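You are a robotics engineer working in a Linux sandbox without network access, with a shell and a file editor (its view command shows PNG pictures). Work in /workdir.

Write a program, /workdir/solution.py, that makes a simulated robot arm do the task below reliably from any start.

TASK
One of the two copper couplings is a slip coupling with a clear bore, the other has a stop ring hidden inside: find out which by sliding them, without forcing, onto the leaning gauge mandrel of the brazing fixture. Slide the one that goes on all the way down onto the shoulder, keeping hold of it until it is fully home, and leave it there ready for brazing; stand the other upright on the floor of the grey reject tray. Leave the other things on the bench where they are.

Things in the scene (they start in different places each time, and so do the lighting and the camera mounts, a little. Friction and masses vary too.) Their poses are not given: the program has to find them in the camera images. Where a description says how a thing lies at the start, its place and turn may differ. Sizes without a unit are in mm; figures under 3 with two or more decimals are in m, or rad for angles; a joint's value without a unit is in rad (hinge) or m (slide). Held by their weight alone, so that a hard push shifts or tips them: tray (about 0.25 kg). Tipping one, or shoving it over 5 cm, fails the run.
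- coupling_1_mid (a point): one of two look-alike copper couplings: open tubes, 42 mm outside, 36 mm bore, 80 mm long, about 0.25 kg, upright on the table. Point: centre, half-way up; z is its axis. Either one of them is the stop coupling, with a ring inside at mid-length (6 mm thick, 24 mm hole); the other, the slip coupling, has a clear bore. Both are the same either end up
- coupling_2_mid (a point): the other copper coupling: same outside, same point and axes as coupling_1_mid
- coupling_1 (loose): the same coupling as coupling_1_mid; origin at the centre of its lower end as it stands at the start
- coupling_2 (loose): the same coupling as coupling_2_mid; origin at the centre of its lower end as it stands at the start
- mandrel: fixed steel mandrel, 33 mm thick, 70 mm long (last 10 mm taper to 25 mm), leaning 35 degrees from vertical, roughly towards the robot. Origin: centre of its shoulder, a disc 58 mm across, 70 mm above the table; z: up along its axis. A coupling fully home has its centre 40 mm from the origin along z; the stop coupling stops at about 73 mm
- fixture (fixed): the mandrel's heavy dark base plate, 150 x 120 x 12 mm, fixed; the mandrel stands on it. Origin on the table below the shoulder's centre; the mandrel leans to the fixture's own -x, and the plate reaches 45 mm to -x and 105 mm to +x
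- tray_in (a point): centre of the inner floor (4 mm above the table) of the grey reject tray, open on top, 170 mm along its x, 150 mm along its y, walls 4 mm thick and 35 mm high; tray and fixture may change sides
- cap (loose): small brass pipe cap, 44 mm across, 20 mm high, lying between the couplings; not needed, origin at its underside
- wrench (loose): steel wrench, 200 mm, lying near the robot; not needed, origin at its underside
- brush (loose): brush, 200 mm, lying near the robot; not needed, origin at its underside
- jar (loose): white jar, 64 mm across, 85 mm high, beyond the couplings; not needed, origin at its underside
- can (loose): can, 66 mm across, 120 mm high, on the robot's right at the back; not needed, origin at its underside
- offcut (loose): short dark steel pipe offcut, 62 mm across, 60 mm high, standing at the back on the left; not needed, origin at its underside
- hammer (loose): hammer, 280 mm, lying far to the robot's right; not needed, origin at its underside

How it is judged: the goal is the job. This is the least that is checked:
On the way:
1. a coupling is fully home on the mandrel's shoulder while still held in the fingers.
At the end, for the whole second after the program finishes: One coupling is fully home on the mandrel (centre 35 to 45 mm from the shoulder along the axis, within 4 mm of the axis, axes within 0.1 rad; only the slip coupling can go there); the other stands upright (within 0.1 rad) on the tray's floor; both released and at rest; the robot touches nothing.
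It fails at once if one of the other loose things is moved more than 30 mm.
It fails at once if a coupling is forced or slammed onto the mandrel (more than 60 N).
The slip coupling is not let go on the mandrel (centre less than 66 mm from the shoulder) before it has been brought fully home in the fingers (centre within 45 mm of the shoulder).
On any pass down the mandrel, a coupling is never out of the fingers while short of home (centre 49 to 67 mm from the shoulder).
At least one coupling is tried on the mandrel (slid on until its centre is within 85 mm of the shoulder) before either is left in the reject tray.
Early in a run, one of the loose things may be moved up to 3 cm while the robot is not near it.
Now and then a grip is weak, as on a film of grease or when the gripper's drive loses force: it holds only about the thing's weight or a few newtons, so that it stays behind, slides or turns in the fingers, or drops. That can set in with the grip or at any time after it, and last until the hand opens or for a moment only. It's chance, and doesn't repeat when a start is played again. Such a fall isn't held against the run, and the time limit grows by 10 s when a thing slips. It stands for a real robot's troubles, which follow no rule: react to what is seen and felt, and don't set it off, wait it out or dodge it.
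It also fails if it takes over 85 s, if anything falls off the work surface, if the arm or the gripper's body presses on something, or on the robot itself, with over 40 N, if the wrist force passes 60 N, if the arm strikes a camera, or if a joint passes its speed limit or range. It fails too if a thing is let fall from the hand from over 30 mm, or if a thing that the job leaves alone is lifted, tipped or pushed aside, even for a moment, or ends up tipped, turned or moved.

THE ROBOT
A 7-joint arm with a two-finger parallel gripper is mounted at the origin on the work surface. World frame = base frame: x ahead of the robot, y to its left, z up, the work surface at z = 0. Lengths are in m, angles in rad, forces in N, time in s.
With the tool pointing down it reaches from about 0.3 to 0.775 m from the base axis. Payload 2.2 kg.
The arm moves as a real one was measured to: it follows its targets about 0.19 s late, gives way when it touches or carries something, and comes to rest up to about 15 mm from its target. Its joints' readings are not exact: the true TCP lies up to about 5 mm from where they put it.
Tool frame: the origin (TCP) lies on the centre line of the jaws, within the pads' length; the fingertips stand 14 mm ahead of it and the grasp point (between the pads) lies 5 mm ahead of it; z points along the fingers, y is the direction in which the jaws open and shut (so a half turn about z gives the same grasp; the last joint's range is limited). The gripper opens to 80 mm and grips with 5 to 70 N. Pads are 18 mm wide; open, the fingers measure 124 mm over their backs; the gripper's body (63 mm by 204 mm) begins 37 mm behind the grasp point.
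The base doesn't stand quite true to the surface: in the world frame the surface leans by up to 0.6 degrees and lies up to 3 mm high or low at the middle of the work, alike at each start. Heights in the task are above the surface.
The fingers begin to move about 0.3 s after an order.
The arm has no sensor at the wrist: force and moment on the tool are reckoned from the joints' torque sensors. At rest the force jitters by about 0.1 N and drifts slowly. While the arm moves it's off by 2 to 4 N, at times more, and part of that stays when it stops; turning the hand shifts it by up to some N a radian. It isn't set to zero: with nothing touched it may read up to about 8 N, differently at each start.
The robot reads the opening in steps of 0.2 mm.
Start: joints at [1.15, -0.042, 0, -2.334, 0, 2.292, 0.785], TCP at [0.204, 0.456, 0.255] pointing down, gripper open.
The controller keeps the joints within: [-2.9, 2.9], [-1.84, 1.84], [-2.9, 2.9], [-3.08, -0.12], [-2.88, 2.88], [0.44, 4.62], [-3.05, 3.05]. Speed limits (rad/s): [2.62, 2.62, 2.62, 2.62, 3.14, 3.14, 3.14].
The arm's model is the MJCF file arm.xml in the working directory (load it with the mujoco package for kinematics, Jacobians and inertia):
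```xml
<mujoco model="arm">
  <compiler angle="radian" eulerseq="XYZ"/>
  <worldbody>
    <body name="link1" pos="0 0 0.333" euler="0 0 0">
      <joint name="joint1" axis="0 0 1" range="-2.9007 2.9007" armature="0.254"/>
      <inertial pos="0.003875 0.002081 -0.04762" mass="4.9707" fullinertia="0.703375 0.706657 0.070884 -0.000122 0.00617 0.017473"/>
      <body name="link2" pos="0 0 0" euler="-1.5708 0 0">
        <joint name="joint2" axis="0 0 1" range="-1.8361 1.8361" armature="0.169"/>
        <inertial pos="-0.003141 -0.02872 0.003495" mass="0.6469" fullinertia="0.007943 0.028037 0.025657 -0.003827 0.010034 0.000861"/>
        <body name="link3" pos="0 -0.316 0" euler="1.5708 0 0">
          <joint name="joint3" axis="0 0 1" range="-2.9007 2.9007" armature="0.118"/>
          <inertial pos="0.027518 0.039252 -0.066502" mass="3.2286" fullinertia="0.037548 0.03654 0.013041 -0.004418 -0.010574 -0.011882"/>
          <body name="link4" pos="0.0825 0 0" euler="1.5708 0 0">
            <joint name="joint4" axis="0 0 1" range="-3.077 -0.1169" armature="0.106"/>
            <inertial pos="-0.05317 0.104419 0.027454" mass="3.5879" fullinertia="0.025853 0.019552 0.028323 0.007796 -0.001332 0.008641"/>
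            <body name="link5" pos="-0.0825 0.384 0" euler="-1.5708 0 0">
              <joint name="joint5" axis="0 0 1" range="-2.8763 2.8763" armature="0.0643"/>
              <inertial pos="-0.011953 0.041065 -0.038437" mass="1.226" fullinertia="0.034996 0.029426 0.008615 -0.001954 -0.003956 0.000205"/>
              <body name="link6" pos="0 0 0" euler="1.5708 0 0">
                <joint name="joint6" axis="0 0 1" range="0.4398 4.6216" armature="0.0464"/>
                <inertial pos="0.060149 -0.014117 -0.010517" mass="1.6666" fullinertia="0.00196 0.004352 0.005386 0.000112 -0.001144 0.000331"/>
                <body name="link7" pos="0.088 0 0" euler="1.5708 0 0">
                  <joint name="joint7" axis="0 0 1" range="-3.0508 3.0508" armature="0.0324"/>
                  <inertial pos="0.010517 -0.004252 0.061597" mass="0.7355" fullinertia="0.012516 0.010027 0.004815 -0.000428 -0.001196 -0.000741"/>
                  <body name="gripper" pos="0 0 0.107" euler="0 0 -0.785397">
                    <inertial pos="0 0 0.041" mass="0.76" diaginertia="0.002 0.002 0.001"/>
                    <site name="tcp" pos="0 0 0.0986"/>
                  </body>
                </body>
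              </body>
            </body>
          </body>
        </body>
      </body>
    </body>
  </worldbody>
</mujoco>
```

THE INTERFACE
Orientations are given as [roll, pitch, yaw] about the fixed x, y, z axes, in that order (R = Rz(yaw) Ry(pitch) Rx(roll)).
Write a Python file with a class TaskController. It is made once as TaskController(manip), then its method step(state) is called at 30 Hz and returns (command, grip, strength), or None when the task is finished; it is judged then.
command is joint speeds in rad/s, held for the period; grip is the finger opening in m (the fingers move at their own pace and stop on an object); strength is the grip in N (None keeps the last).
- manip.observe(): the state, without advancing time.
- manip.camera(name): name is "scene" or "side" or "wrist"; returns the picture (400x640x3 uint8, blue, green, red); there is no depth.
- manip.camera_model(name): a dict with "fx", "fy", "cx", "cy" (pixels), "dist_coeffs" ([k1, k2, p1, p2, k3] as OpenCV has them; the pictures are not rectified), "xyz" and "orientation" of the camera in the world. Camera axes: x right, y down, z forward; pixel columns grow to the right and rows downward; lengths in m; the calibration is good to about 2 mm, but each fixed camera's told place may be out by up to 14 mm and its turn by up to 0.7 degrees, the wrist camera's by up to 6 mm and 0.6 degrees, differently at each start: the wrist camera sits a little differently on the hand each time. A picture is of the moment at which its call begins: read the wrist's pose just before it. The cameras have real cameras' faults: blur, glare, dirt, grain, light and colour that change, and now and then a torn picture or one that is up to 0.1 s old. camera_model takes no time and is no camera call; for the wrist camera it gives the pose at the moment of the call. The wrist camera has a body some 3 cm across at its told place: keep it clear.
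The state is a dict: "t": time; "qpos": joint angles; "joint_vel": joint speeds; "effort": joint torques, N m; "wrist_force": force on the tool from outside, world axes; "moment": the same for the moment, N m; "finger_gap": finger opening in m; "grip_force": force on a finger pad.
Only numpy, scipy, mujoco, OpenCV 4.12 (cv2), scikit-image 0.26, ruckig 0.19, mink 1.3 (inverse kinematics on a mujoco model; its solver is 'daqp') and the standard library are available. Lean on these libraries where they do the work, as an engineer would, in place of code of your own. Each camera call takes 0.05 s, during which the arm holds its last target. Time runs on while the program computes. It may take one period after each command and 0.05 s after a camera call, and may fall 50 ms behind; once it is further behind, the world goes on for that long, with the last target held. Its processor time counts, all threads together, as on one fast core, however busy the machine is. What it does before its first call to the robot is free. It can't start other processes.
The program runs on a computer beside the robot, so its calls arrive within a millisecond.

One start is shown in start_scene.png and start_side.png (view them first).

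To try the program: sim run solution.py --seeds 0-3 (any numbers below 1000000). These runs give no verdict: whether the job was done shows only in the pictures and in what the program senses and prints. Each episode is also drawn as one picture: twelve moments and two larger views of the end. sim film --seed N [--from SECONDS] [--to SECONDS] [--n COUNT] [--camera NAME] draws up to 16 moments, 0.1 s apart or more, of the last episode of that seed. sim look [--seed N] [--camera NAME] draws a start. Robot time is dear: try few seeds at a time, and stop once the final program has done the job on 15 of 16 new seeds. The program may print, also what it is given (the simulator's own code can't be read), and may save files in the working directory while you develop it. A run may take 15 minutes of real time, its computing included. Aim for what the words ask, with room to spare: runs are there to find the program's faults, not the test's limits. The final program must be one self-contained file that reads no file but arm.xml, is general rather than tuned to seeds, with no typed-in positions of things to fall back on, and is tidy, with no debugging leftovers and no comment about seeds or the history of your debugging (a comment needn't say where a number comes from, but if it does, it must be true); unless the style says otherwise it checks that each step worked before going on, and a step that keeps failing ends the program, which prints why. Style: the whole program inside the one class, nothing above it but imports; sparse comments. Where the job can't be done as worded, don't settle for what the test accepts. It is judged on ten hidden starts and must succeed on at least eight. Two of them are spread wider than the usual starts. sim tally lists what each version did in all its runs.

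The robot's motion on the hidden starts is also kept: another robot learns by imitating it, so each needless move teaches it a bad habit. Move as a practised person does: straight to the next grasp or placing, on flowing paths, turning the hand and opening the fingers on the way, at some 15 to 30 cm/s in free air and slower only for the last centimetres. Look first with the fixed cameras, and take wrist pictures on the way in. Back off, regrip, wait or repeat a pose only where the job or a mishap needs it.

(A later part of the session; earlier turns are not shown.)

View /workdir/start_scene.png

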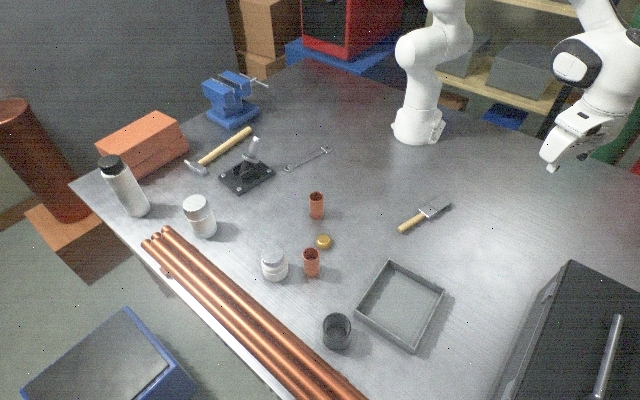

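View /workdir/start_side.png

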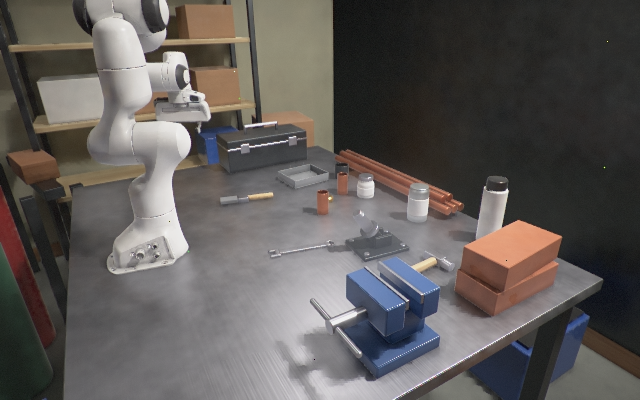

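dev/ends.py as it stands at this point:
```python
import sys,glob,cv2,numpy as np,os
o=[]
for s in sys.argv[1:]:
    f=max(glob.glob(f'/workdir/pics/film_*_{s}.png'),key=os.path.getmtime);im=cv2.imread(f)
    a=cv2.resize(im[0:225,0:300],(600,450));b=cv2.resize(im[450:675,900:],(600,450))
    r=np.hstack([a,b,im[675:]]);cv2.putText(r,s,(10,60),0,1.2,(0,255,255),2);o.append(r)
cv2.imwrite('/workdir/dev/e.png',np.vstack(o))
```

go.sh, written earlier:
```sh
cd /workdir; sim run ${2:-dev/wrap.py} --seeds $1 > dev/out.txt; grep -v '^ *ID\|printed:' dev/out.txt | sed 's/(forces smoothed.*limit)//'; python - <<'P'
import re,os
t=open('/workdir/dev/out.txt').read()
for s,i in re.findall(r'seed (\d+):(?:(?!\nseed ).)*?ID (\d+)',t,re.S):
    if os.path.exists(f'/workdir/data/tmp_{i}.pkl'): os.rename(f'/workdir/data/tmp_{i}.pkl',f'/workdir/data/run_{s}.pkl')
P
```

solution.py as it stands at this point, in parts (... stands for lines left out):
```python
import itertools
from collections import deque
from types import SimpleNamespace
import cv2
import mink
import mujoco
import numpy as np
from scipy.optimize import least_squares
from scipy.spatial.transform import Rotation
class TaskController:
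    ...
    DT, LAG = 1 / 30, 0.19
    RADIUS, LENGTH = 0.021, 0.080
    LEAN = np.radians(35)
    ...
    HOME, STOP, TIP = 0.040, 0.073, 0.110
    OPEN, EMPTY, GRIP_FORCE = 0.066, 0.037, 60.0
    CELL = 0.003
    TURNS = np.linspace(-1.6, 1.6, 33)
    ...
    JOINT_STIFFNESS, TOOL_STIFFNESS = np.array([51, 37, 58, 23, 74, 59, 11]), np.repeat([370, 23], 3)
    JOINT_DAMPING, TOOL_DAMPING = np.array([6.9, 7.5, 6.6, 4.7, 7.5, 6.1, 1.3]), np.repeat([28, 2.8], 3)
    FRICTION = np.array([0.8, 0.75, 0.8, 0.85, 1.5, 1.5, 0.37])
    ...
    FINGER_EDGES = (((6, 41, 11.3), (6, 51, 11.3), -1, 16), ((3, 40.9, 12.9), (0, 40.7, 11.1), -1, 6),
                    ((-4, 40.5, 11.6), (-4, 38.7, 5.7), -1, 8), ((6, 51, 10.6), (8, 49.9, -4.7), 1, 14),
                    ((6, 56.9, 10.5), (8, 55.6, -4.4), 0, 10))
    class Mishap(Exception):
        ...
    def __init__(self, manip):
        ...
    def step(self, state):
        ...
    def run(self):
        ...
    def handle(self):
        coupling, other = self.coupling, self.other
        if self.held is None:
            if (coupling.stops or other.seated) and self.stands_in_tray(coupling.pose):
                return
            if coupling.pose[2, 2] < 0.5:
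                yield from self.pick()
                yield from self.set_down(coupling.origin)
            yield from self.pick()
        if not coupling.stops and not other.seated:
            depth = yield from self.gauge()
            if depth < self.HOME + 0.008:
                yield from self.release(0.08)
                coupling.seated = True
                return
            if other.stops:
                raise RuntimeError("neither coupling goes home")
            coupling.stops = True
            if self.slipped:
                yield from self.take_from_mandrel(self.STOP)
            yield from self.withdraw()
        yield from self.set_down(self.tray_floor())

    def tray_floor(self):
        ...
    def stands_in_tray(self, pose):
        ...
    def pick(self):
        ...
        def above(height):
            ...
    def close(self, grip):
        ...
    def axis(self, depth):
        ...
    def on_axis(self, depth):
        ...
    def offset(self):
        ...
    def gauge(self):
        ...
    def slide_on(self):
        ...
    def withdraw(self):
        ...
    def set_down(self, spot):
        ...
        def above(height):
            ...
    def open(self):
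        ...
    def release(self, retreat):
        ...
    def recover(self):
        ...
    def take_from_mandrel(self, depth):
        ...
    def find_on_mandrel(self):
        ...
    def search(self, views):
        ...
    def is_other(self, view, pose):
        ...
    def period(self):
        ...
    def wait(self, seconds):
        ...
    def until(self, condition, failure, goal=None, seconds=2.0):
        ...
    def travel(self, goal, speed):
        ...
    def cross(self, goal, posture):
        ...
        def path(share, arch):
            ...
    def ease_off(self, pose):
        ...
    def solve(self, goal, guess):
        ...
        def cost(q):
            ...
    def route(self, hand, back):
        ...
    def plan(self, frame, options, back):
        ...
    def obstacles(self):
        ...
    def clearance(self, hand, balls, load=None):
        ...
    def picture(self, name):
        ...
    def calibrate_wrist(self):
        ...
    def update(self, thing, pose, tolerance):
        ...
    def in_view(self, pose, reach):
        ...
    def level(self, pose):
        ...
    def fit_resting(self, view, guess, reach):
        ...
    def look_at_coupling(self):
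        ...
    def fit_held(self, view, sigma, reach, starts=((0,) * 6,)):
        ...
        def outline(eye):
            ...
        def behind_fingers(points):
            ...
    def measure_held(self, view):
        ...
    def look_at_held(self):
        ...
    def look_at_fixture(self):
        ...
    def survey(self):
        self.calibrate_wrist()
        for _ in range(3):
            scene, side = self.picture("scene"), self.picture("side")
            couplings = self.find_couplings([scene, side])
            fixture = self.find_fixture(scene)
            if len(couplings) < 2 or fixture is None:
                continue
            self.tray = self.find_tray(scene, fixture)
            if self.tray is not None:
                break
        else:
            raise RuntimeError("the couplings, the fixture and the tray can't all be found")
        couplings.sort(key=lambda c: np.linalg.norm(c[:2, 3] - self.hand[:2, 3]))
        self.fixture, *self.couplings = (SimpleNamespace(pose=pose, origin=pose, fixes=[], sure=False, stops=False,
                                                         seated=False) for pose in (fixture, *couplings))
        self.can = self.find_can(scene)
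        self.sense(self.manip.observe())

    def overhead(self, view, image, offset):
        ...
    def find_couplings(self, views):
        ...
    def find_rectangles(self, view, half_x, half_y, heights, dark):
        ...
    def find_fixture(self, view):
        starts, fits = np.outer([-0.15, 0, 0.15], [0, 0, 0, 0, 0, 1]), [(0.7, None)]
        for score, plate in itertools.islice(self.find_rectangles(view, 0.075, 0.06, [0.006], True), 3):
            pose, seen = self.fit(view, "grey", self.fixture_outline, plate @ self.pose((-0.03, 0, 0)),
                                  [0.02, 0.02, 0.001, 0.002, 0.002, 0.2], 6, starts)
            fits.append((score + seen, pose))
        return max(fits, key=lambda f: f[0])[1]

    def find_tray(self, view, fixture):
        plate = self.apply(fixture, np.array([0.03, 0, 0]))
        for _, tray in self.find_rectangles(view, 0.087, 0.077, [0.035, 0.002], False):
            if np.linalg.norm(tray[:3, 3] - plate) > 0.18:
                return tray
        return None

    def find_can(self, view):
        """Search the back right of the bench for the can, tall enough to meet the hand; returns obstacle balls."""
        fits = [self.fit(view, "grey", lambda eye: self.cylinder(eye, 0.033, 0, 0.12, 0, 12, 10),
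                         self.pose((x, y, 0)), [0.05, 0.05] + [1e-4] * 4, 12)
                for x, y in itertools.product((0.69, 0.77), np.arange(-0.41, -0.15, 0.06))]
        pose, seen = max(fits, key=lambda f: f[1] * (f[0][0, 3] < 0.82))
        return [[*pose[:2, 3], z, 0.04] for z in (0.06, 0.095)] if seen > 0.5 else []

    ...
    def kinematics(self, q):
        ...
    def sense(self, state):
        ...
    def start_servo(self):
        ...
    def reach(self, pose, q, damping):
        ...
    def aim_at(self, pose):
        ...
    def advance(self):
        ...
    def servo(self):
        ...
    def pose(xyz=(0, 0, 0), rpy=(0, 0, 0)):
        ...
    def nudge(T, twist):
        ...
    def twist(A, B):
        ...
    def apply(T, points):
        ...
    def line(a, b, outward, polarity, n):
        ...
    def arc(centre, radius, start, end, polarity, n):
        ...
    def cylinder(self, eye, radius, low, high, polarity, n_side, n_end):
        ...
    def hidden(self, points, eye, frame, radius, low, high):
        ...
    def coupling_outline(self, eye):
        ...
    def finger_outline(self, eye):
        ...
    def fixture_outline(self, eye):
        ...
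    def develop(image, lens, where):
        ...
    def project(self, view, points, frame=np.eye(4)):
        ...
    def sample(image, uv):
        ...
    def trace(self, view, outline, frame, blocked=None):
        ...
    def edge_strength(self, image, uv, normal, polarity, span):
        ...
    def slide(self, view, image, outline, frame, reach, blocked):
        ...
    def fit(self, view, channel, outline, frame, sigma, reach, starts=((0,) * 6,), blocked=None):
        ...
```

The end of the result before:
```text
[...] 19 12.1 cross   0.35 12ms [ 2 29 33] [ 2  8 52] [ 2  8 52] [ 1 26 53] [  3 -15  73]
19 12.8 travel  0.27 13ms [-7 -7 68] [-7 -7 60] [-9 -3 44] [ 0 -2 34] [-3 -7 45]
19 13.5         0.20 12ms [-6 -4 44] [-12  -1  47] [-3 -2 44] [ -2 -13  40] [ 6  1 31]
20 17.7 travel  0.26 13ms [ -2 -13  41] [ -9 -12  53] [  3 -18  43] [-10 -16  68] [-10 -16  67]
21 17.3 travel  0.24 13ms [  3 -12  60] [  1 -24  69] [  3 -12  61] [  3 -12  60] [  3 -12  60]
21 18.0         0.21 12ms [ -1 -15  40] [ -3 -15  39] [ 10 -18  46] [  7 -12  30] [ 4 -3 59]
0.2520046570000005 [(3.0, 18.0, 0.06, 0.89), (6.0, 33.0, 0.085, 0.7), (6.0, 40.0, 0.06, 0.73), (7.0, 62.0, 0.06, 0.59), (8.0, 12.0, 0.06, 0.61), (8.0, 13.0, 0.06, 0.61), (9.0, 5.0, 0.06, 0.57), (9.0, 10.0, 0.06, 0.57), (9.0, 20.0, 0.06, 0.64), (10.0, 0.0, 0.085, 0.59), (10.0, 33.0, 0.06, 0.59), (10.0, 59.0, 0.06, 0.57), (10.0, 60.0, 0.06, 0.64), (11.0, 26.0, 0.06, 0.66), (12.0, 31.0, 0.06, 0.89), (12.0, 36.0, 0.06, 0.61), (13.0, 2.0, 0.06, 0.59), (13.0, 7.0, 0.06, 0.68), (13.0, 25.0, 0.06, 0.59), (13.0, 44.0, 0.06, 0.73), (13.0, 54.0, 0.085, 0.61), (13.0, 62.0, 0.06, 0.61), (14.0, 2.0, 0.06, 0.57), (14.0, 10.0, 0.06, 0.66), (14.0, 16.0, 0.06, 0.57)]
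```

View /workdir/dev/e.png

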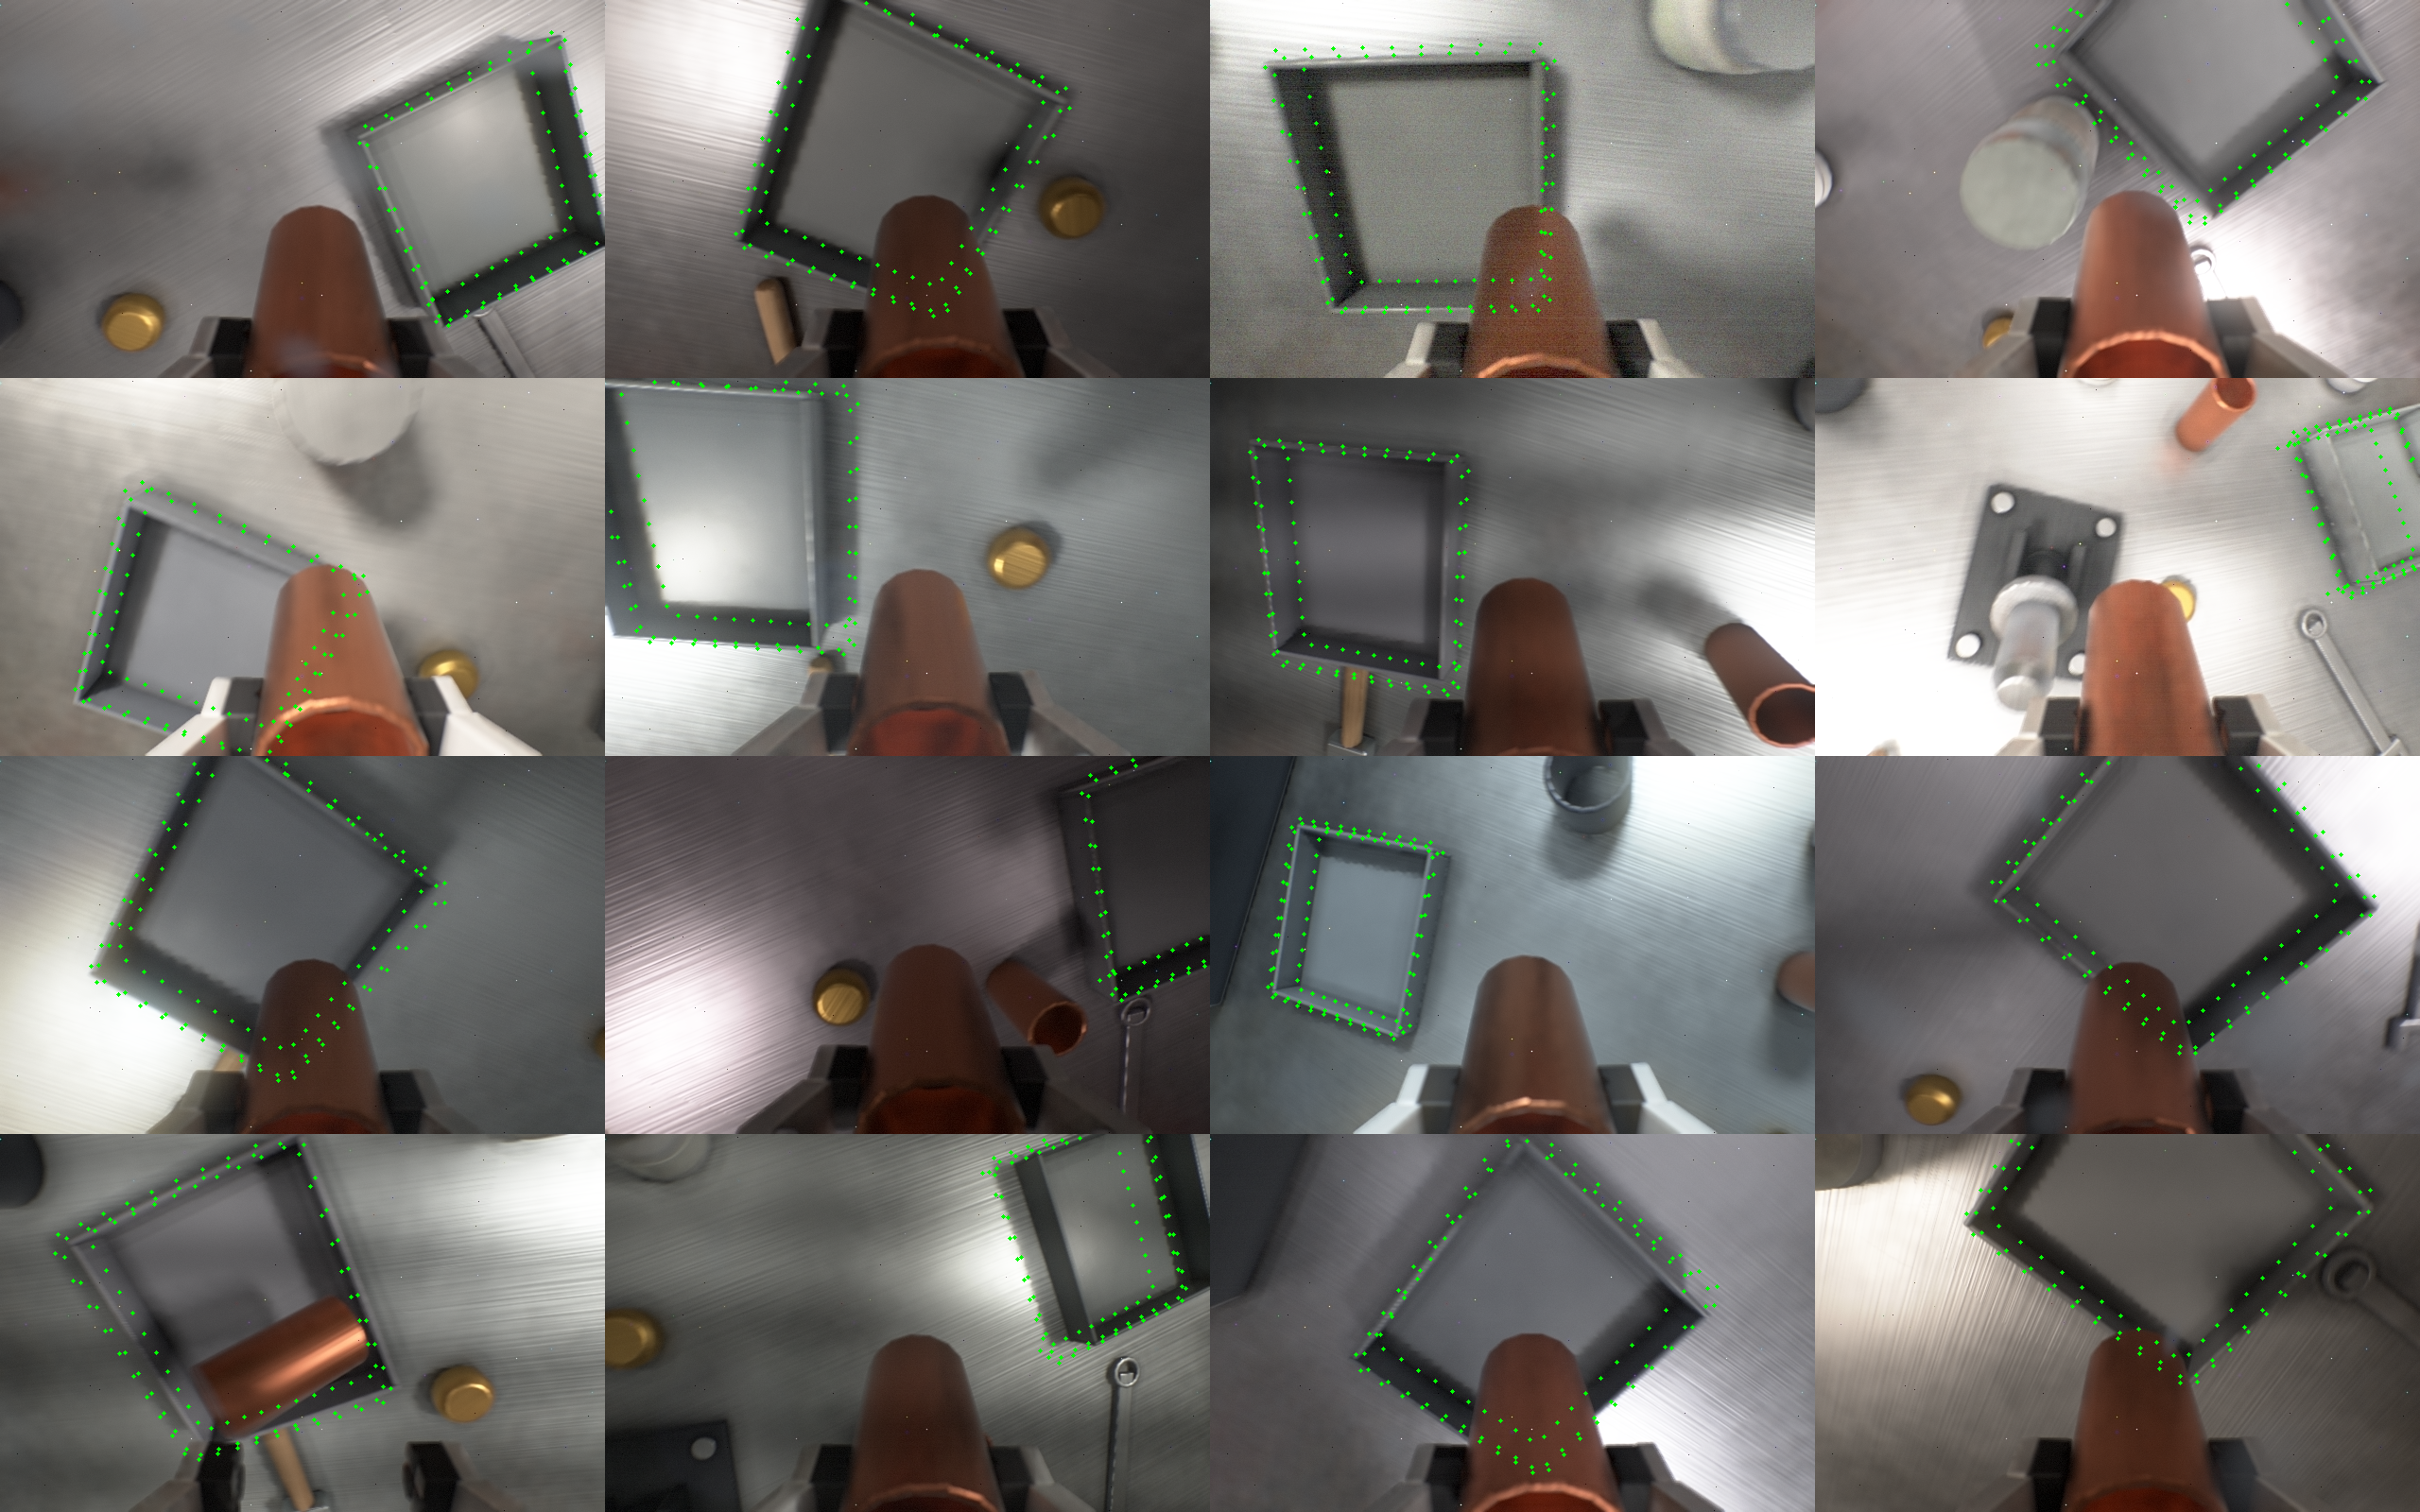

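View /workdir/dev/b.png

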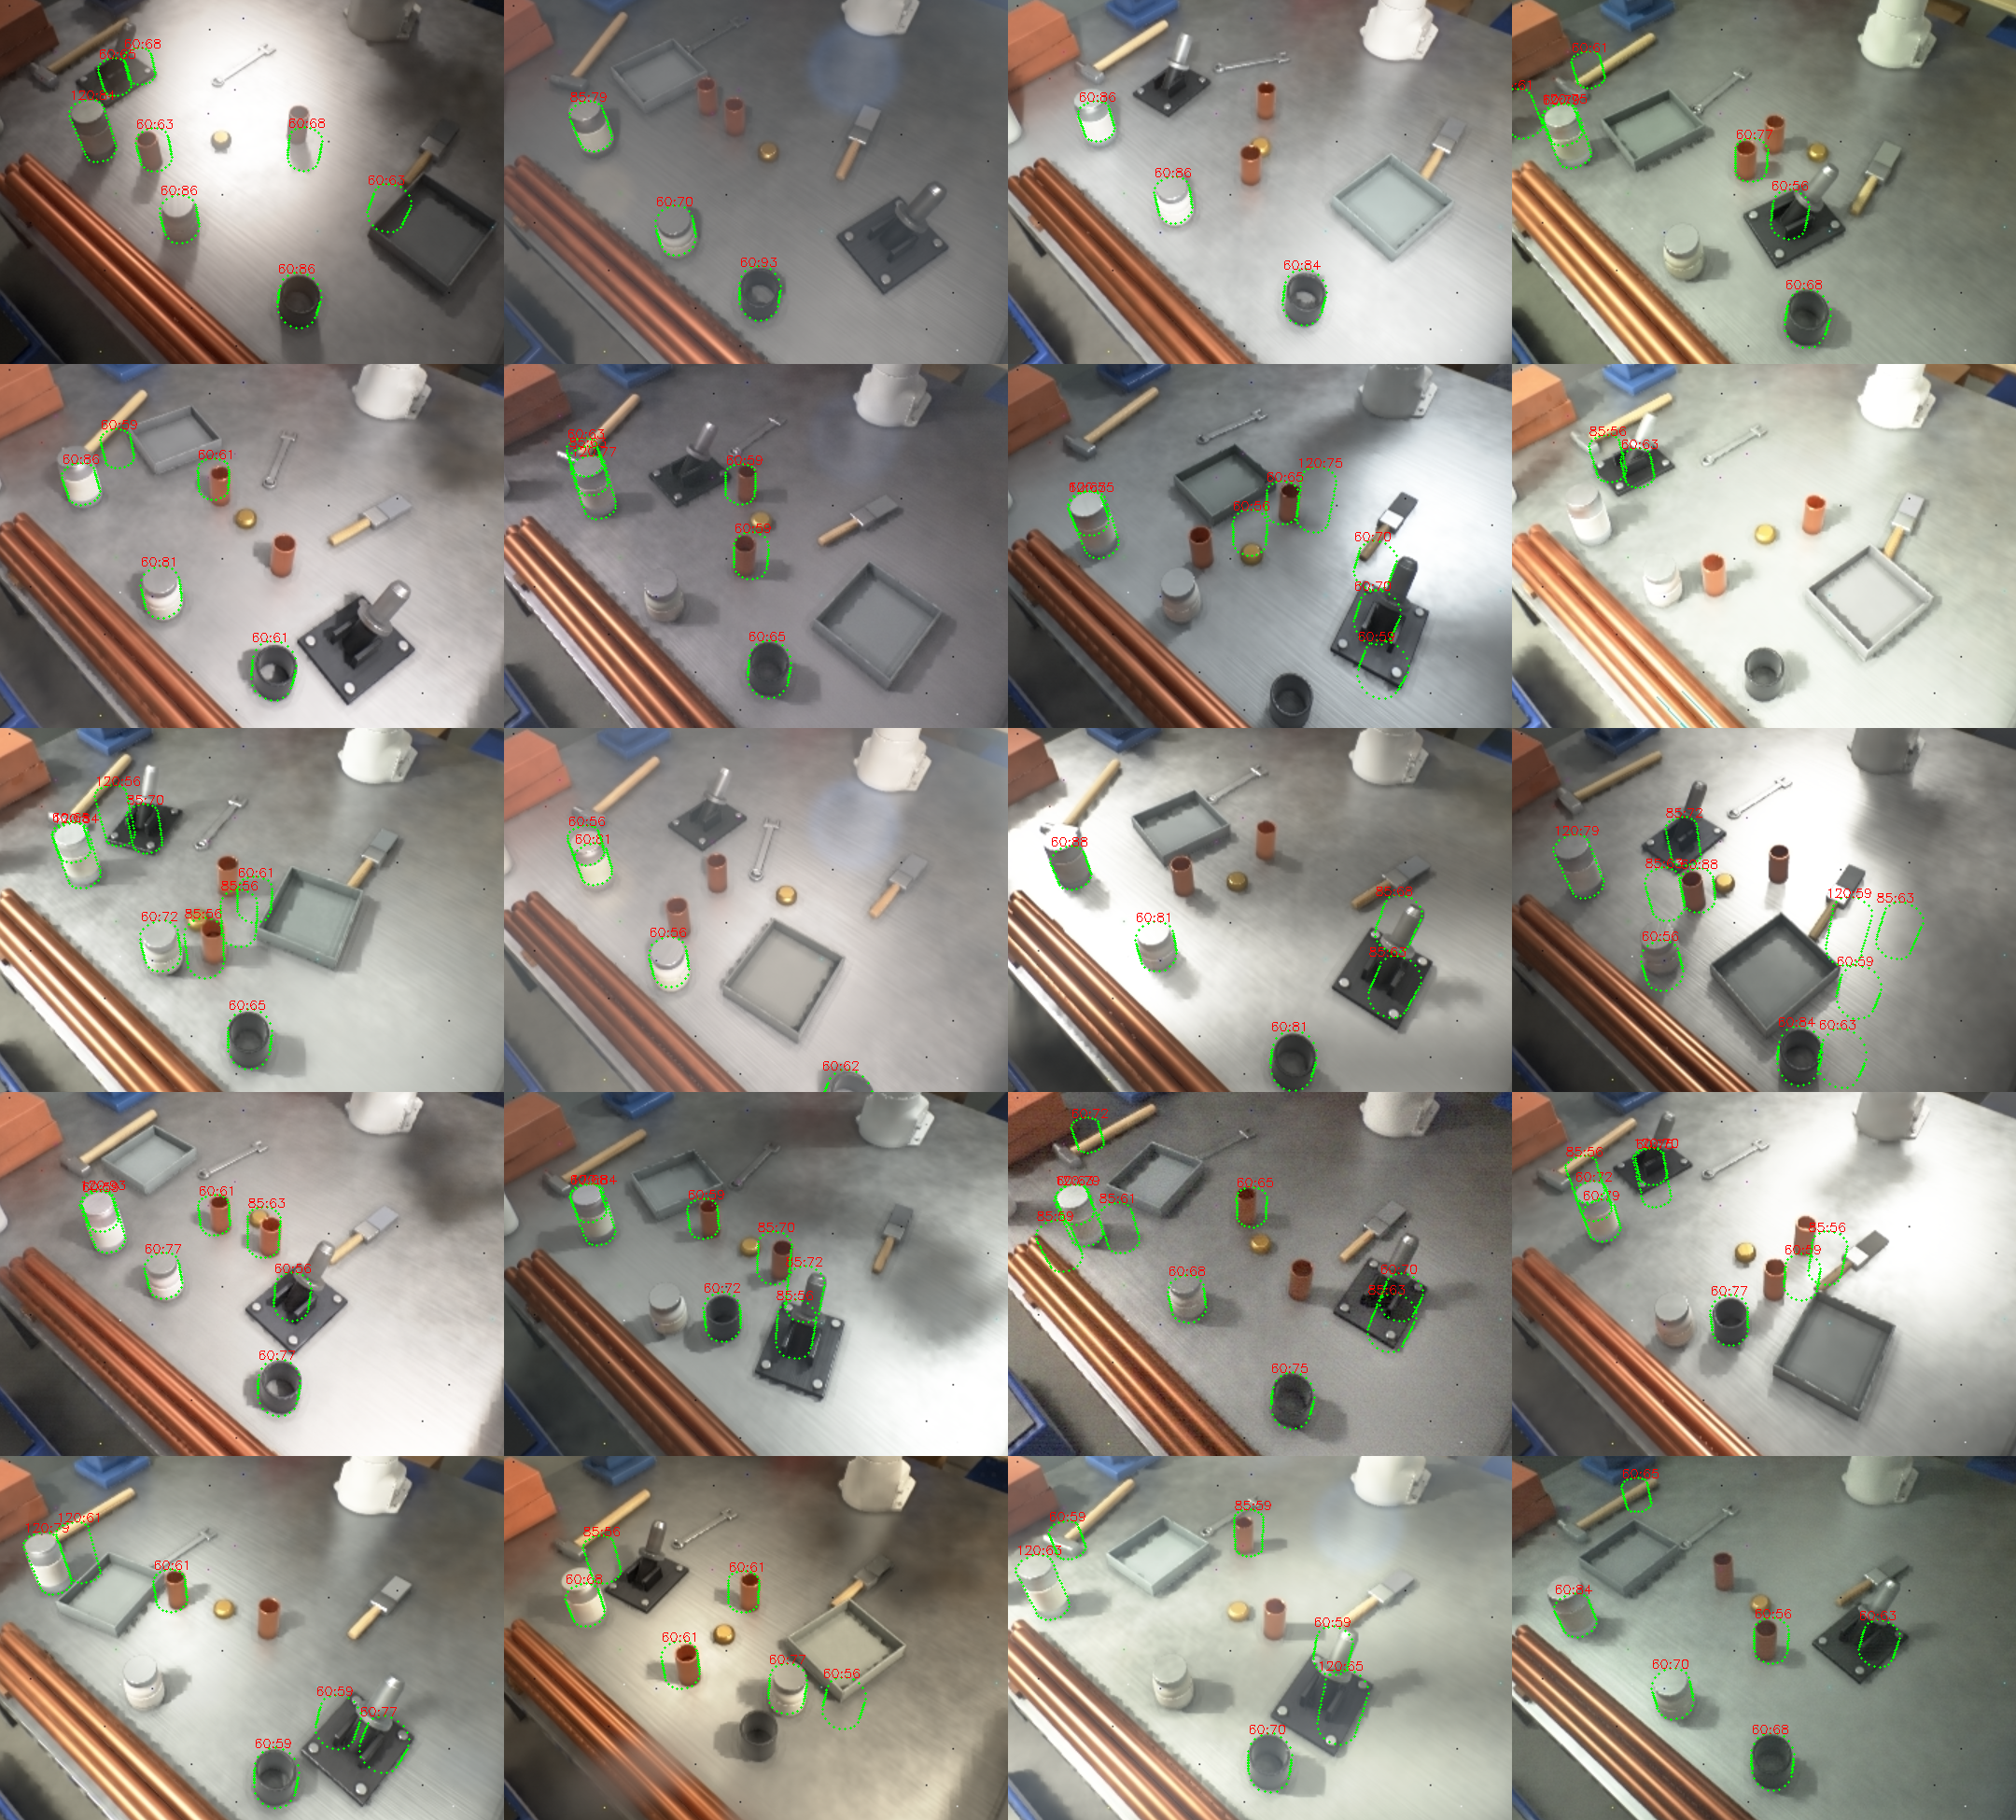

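```bash
cd /workdir && python - <<'E'
s=open('solution.py').read()
a=s.index("    def find_tray(self");b=s.index("    def find_can(self")
s=s[:a]+'''    def find_tray(self, view, place, nearest, farthest):
        """The best-fitting tray within a range of distances from the place."""
        for _, tray in self.find_rectangles(view, 0.087, 0.077, [0.035, 0.002], False):
            if nearest <= np.linalg.norm(tray[:3, 3] - place[:3, 3]) < farthest:
                return tray
        return None

    def look_at_tray(self):
        """The tray may have been moved since the survey."""
        tray = self.find_tray(self.picture("scene"), self.tray, 0, 0.05)
        if tray is not None:
            self.tray = tray

'''+s[b:]
s=s.replace("self.tray = self.find_tray(scene, fixture)","self.tray = self.find_tray(scene, fixture @ self.pose((0.03, 0, 0)), 0.18, np.inf)")
s=s.replace('''            depth = yield from self.gauge()
''','''            depth = yield from self.gauge()
            if not other.stops:
                self.look_at_tray()
''')
open('solution.py','w').write(s)
E
awk 'length>120{print FILENAME": "FNR}' solution.py; bash dev/go.sh 106,49,104; python dev/ends.py 106 49 104; cd dev;  python an.py 104 | head -1
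```

View /workdir/dev/e.png

View /workdir/dev/a.png

```text
seed 106: ran (20.82 s, 0.39 s of it while the program computed)
  peaks : {'wrist_N': 13.19, 'joint_speed': 0.4}
    Done: the slip coupling is home and the stop coupling stands in the tray.
seed 49: ran (26.42 s, 0.48 s of it while the program computed)
  peaks : {'wrist_N': 11.27, 'joint_speed': 0.42}
    5.4 s: the coupling has left the fingers.
    Done: the slip coupling is home and the stop coupling stands in the tray.
seed 104: ran (27.17 s, 0.41 s of it while the program computed)
  peaks : {'wrist_N': 11.74, 'joint_speed': 0.44}
    Done: the slip coupling is home and the stop coupling stands in the tray.
seed 49 drawn, picture: /workdir/pics/film_109_49.png
seed 104 drawn, picture: /workdir/pics/film_109_104.png
seed 106 drawn, picture: /workdir/pics/film_109_106.png
3 run
0.0 pick/cross | 2.3 pick/travel | 3.4 pick/until | 3.7 pick/close/until | 4.3 pick/travel | 4.8 gauge/cross | 6.2 gauge/travel | 6.8 gauge/until | 7.1 gauge/slide_on | 9.0 withdraw/travel | 9.9 set_down/cross | 12.3 set_down/travel | 12.9 set_down | 13.9 set_down/release/open/until | 14.5 set_down/release/travel | 15.2 pick/cross | 16.7 pick/travel | 17.8 pick/until | 18.0 pick/close/until | 18.6 pick/travel | 19.2 gauge/cross | 20.6 gauge/travel | 21.3 gauge/until | 21.5 gauge/slide_on | 24.3 release/open/until | 24.8 release/travel | 25.3 wait
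```

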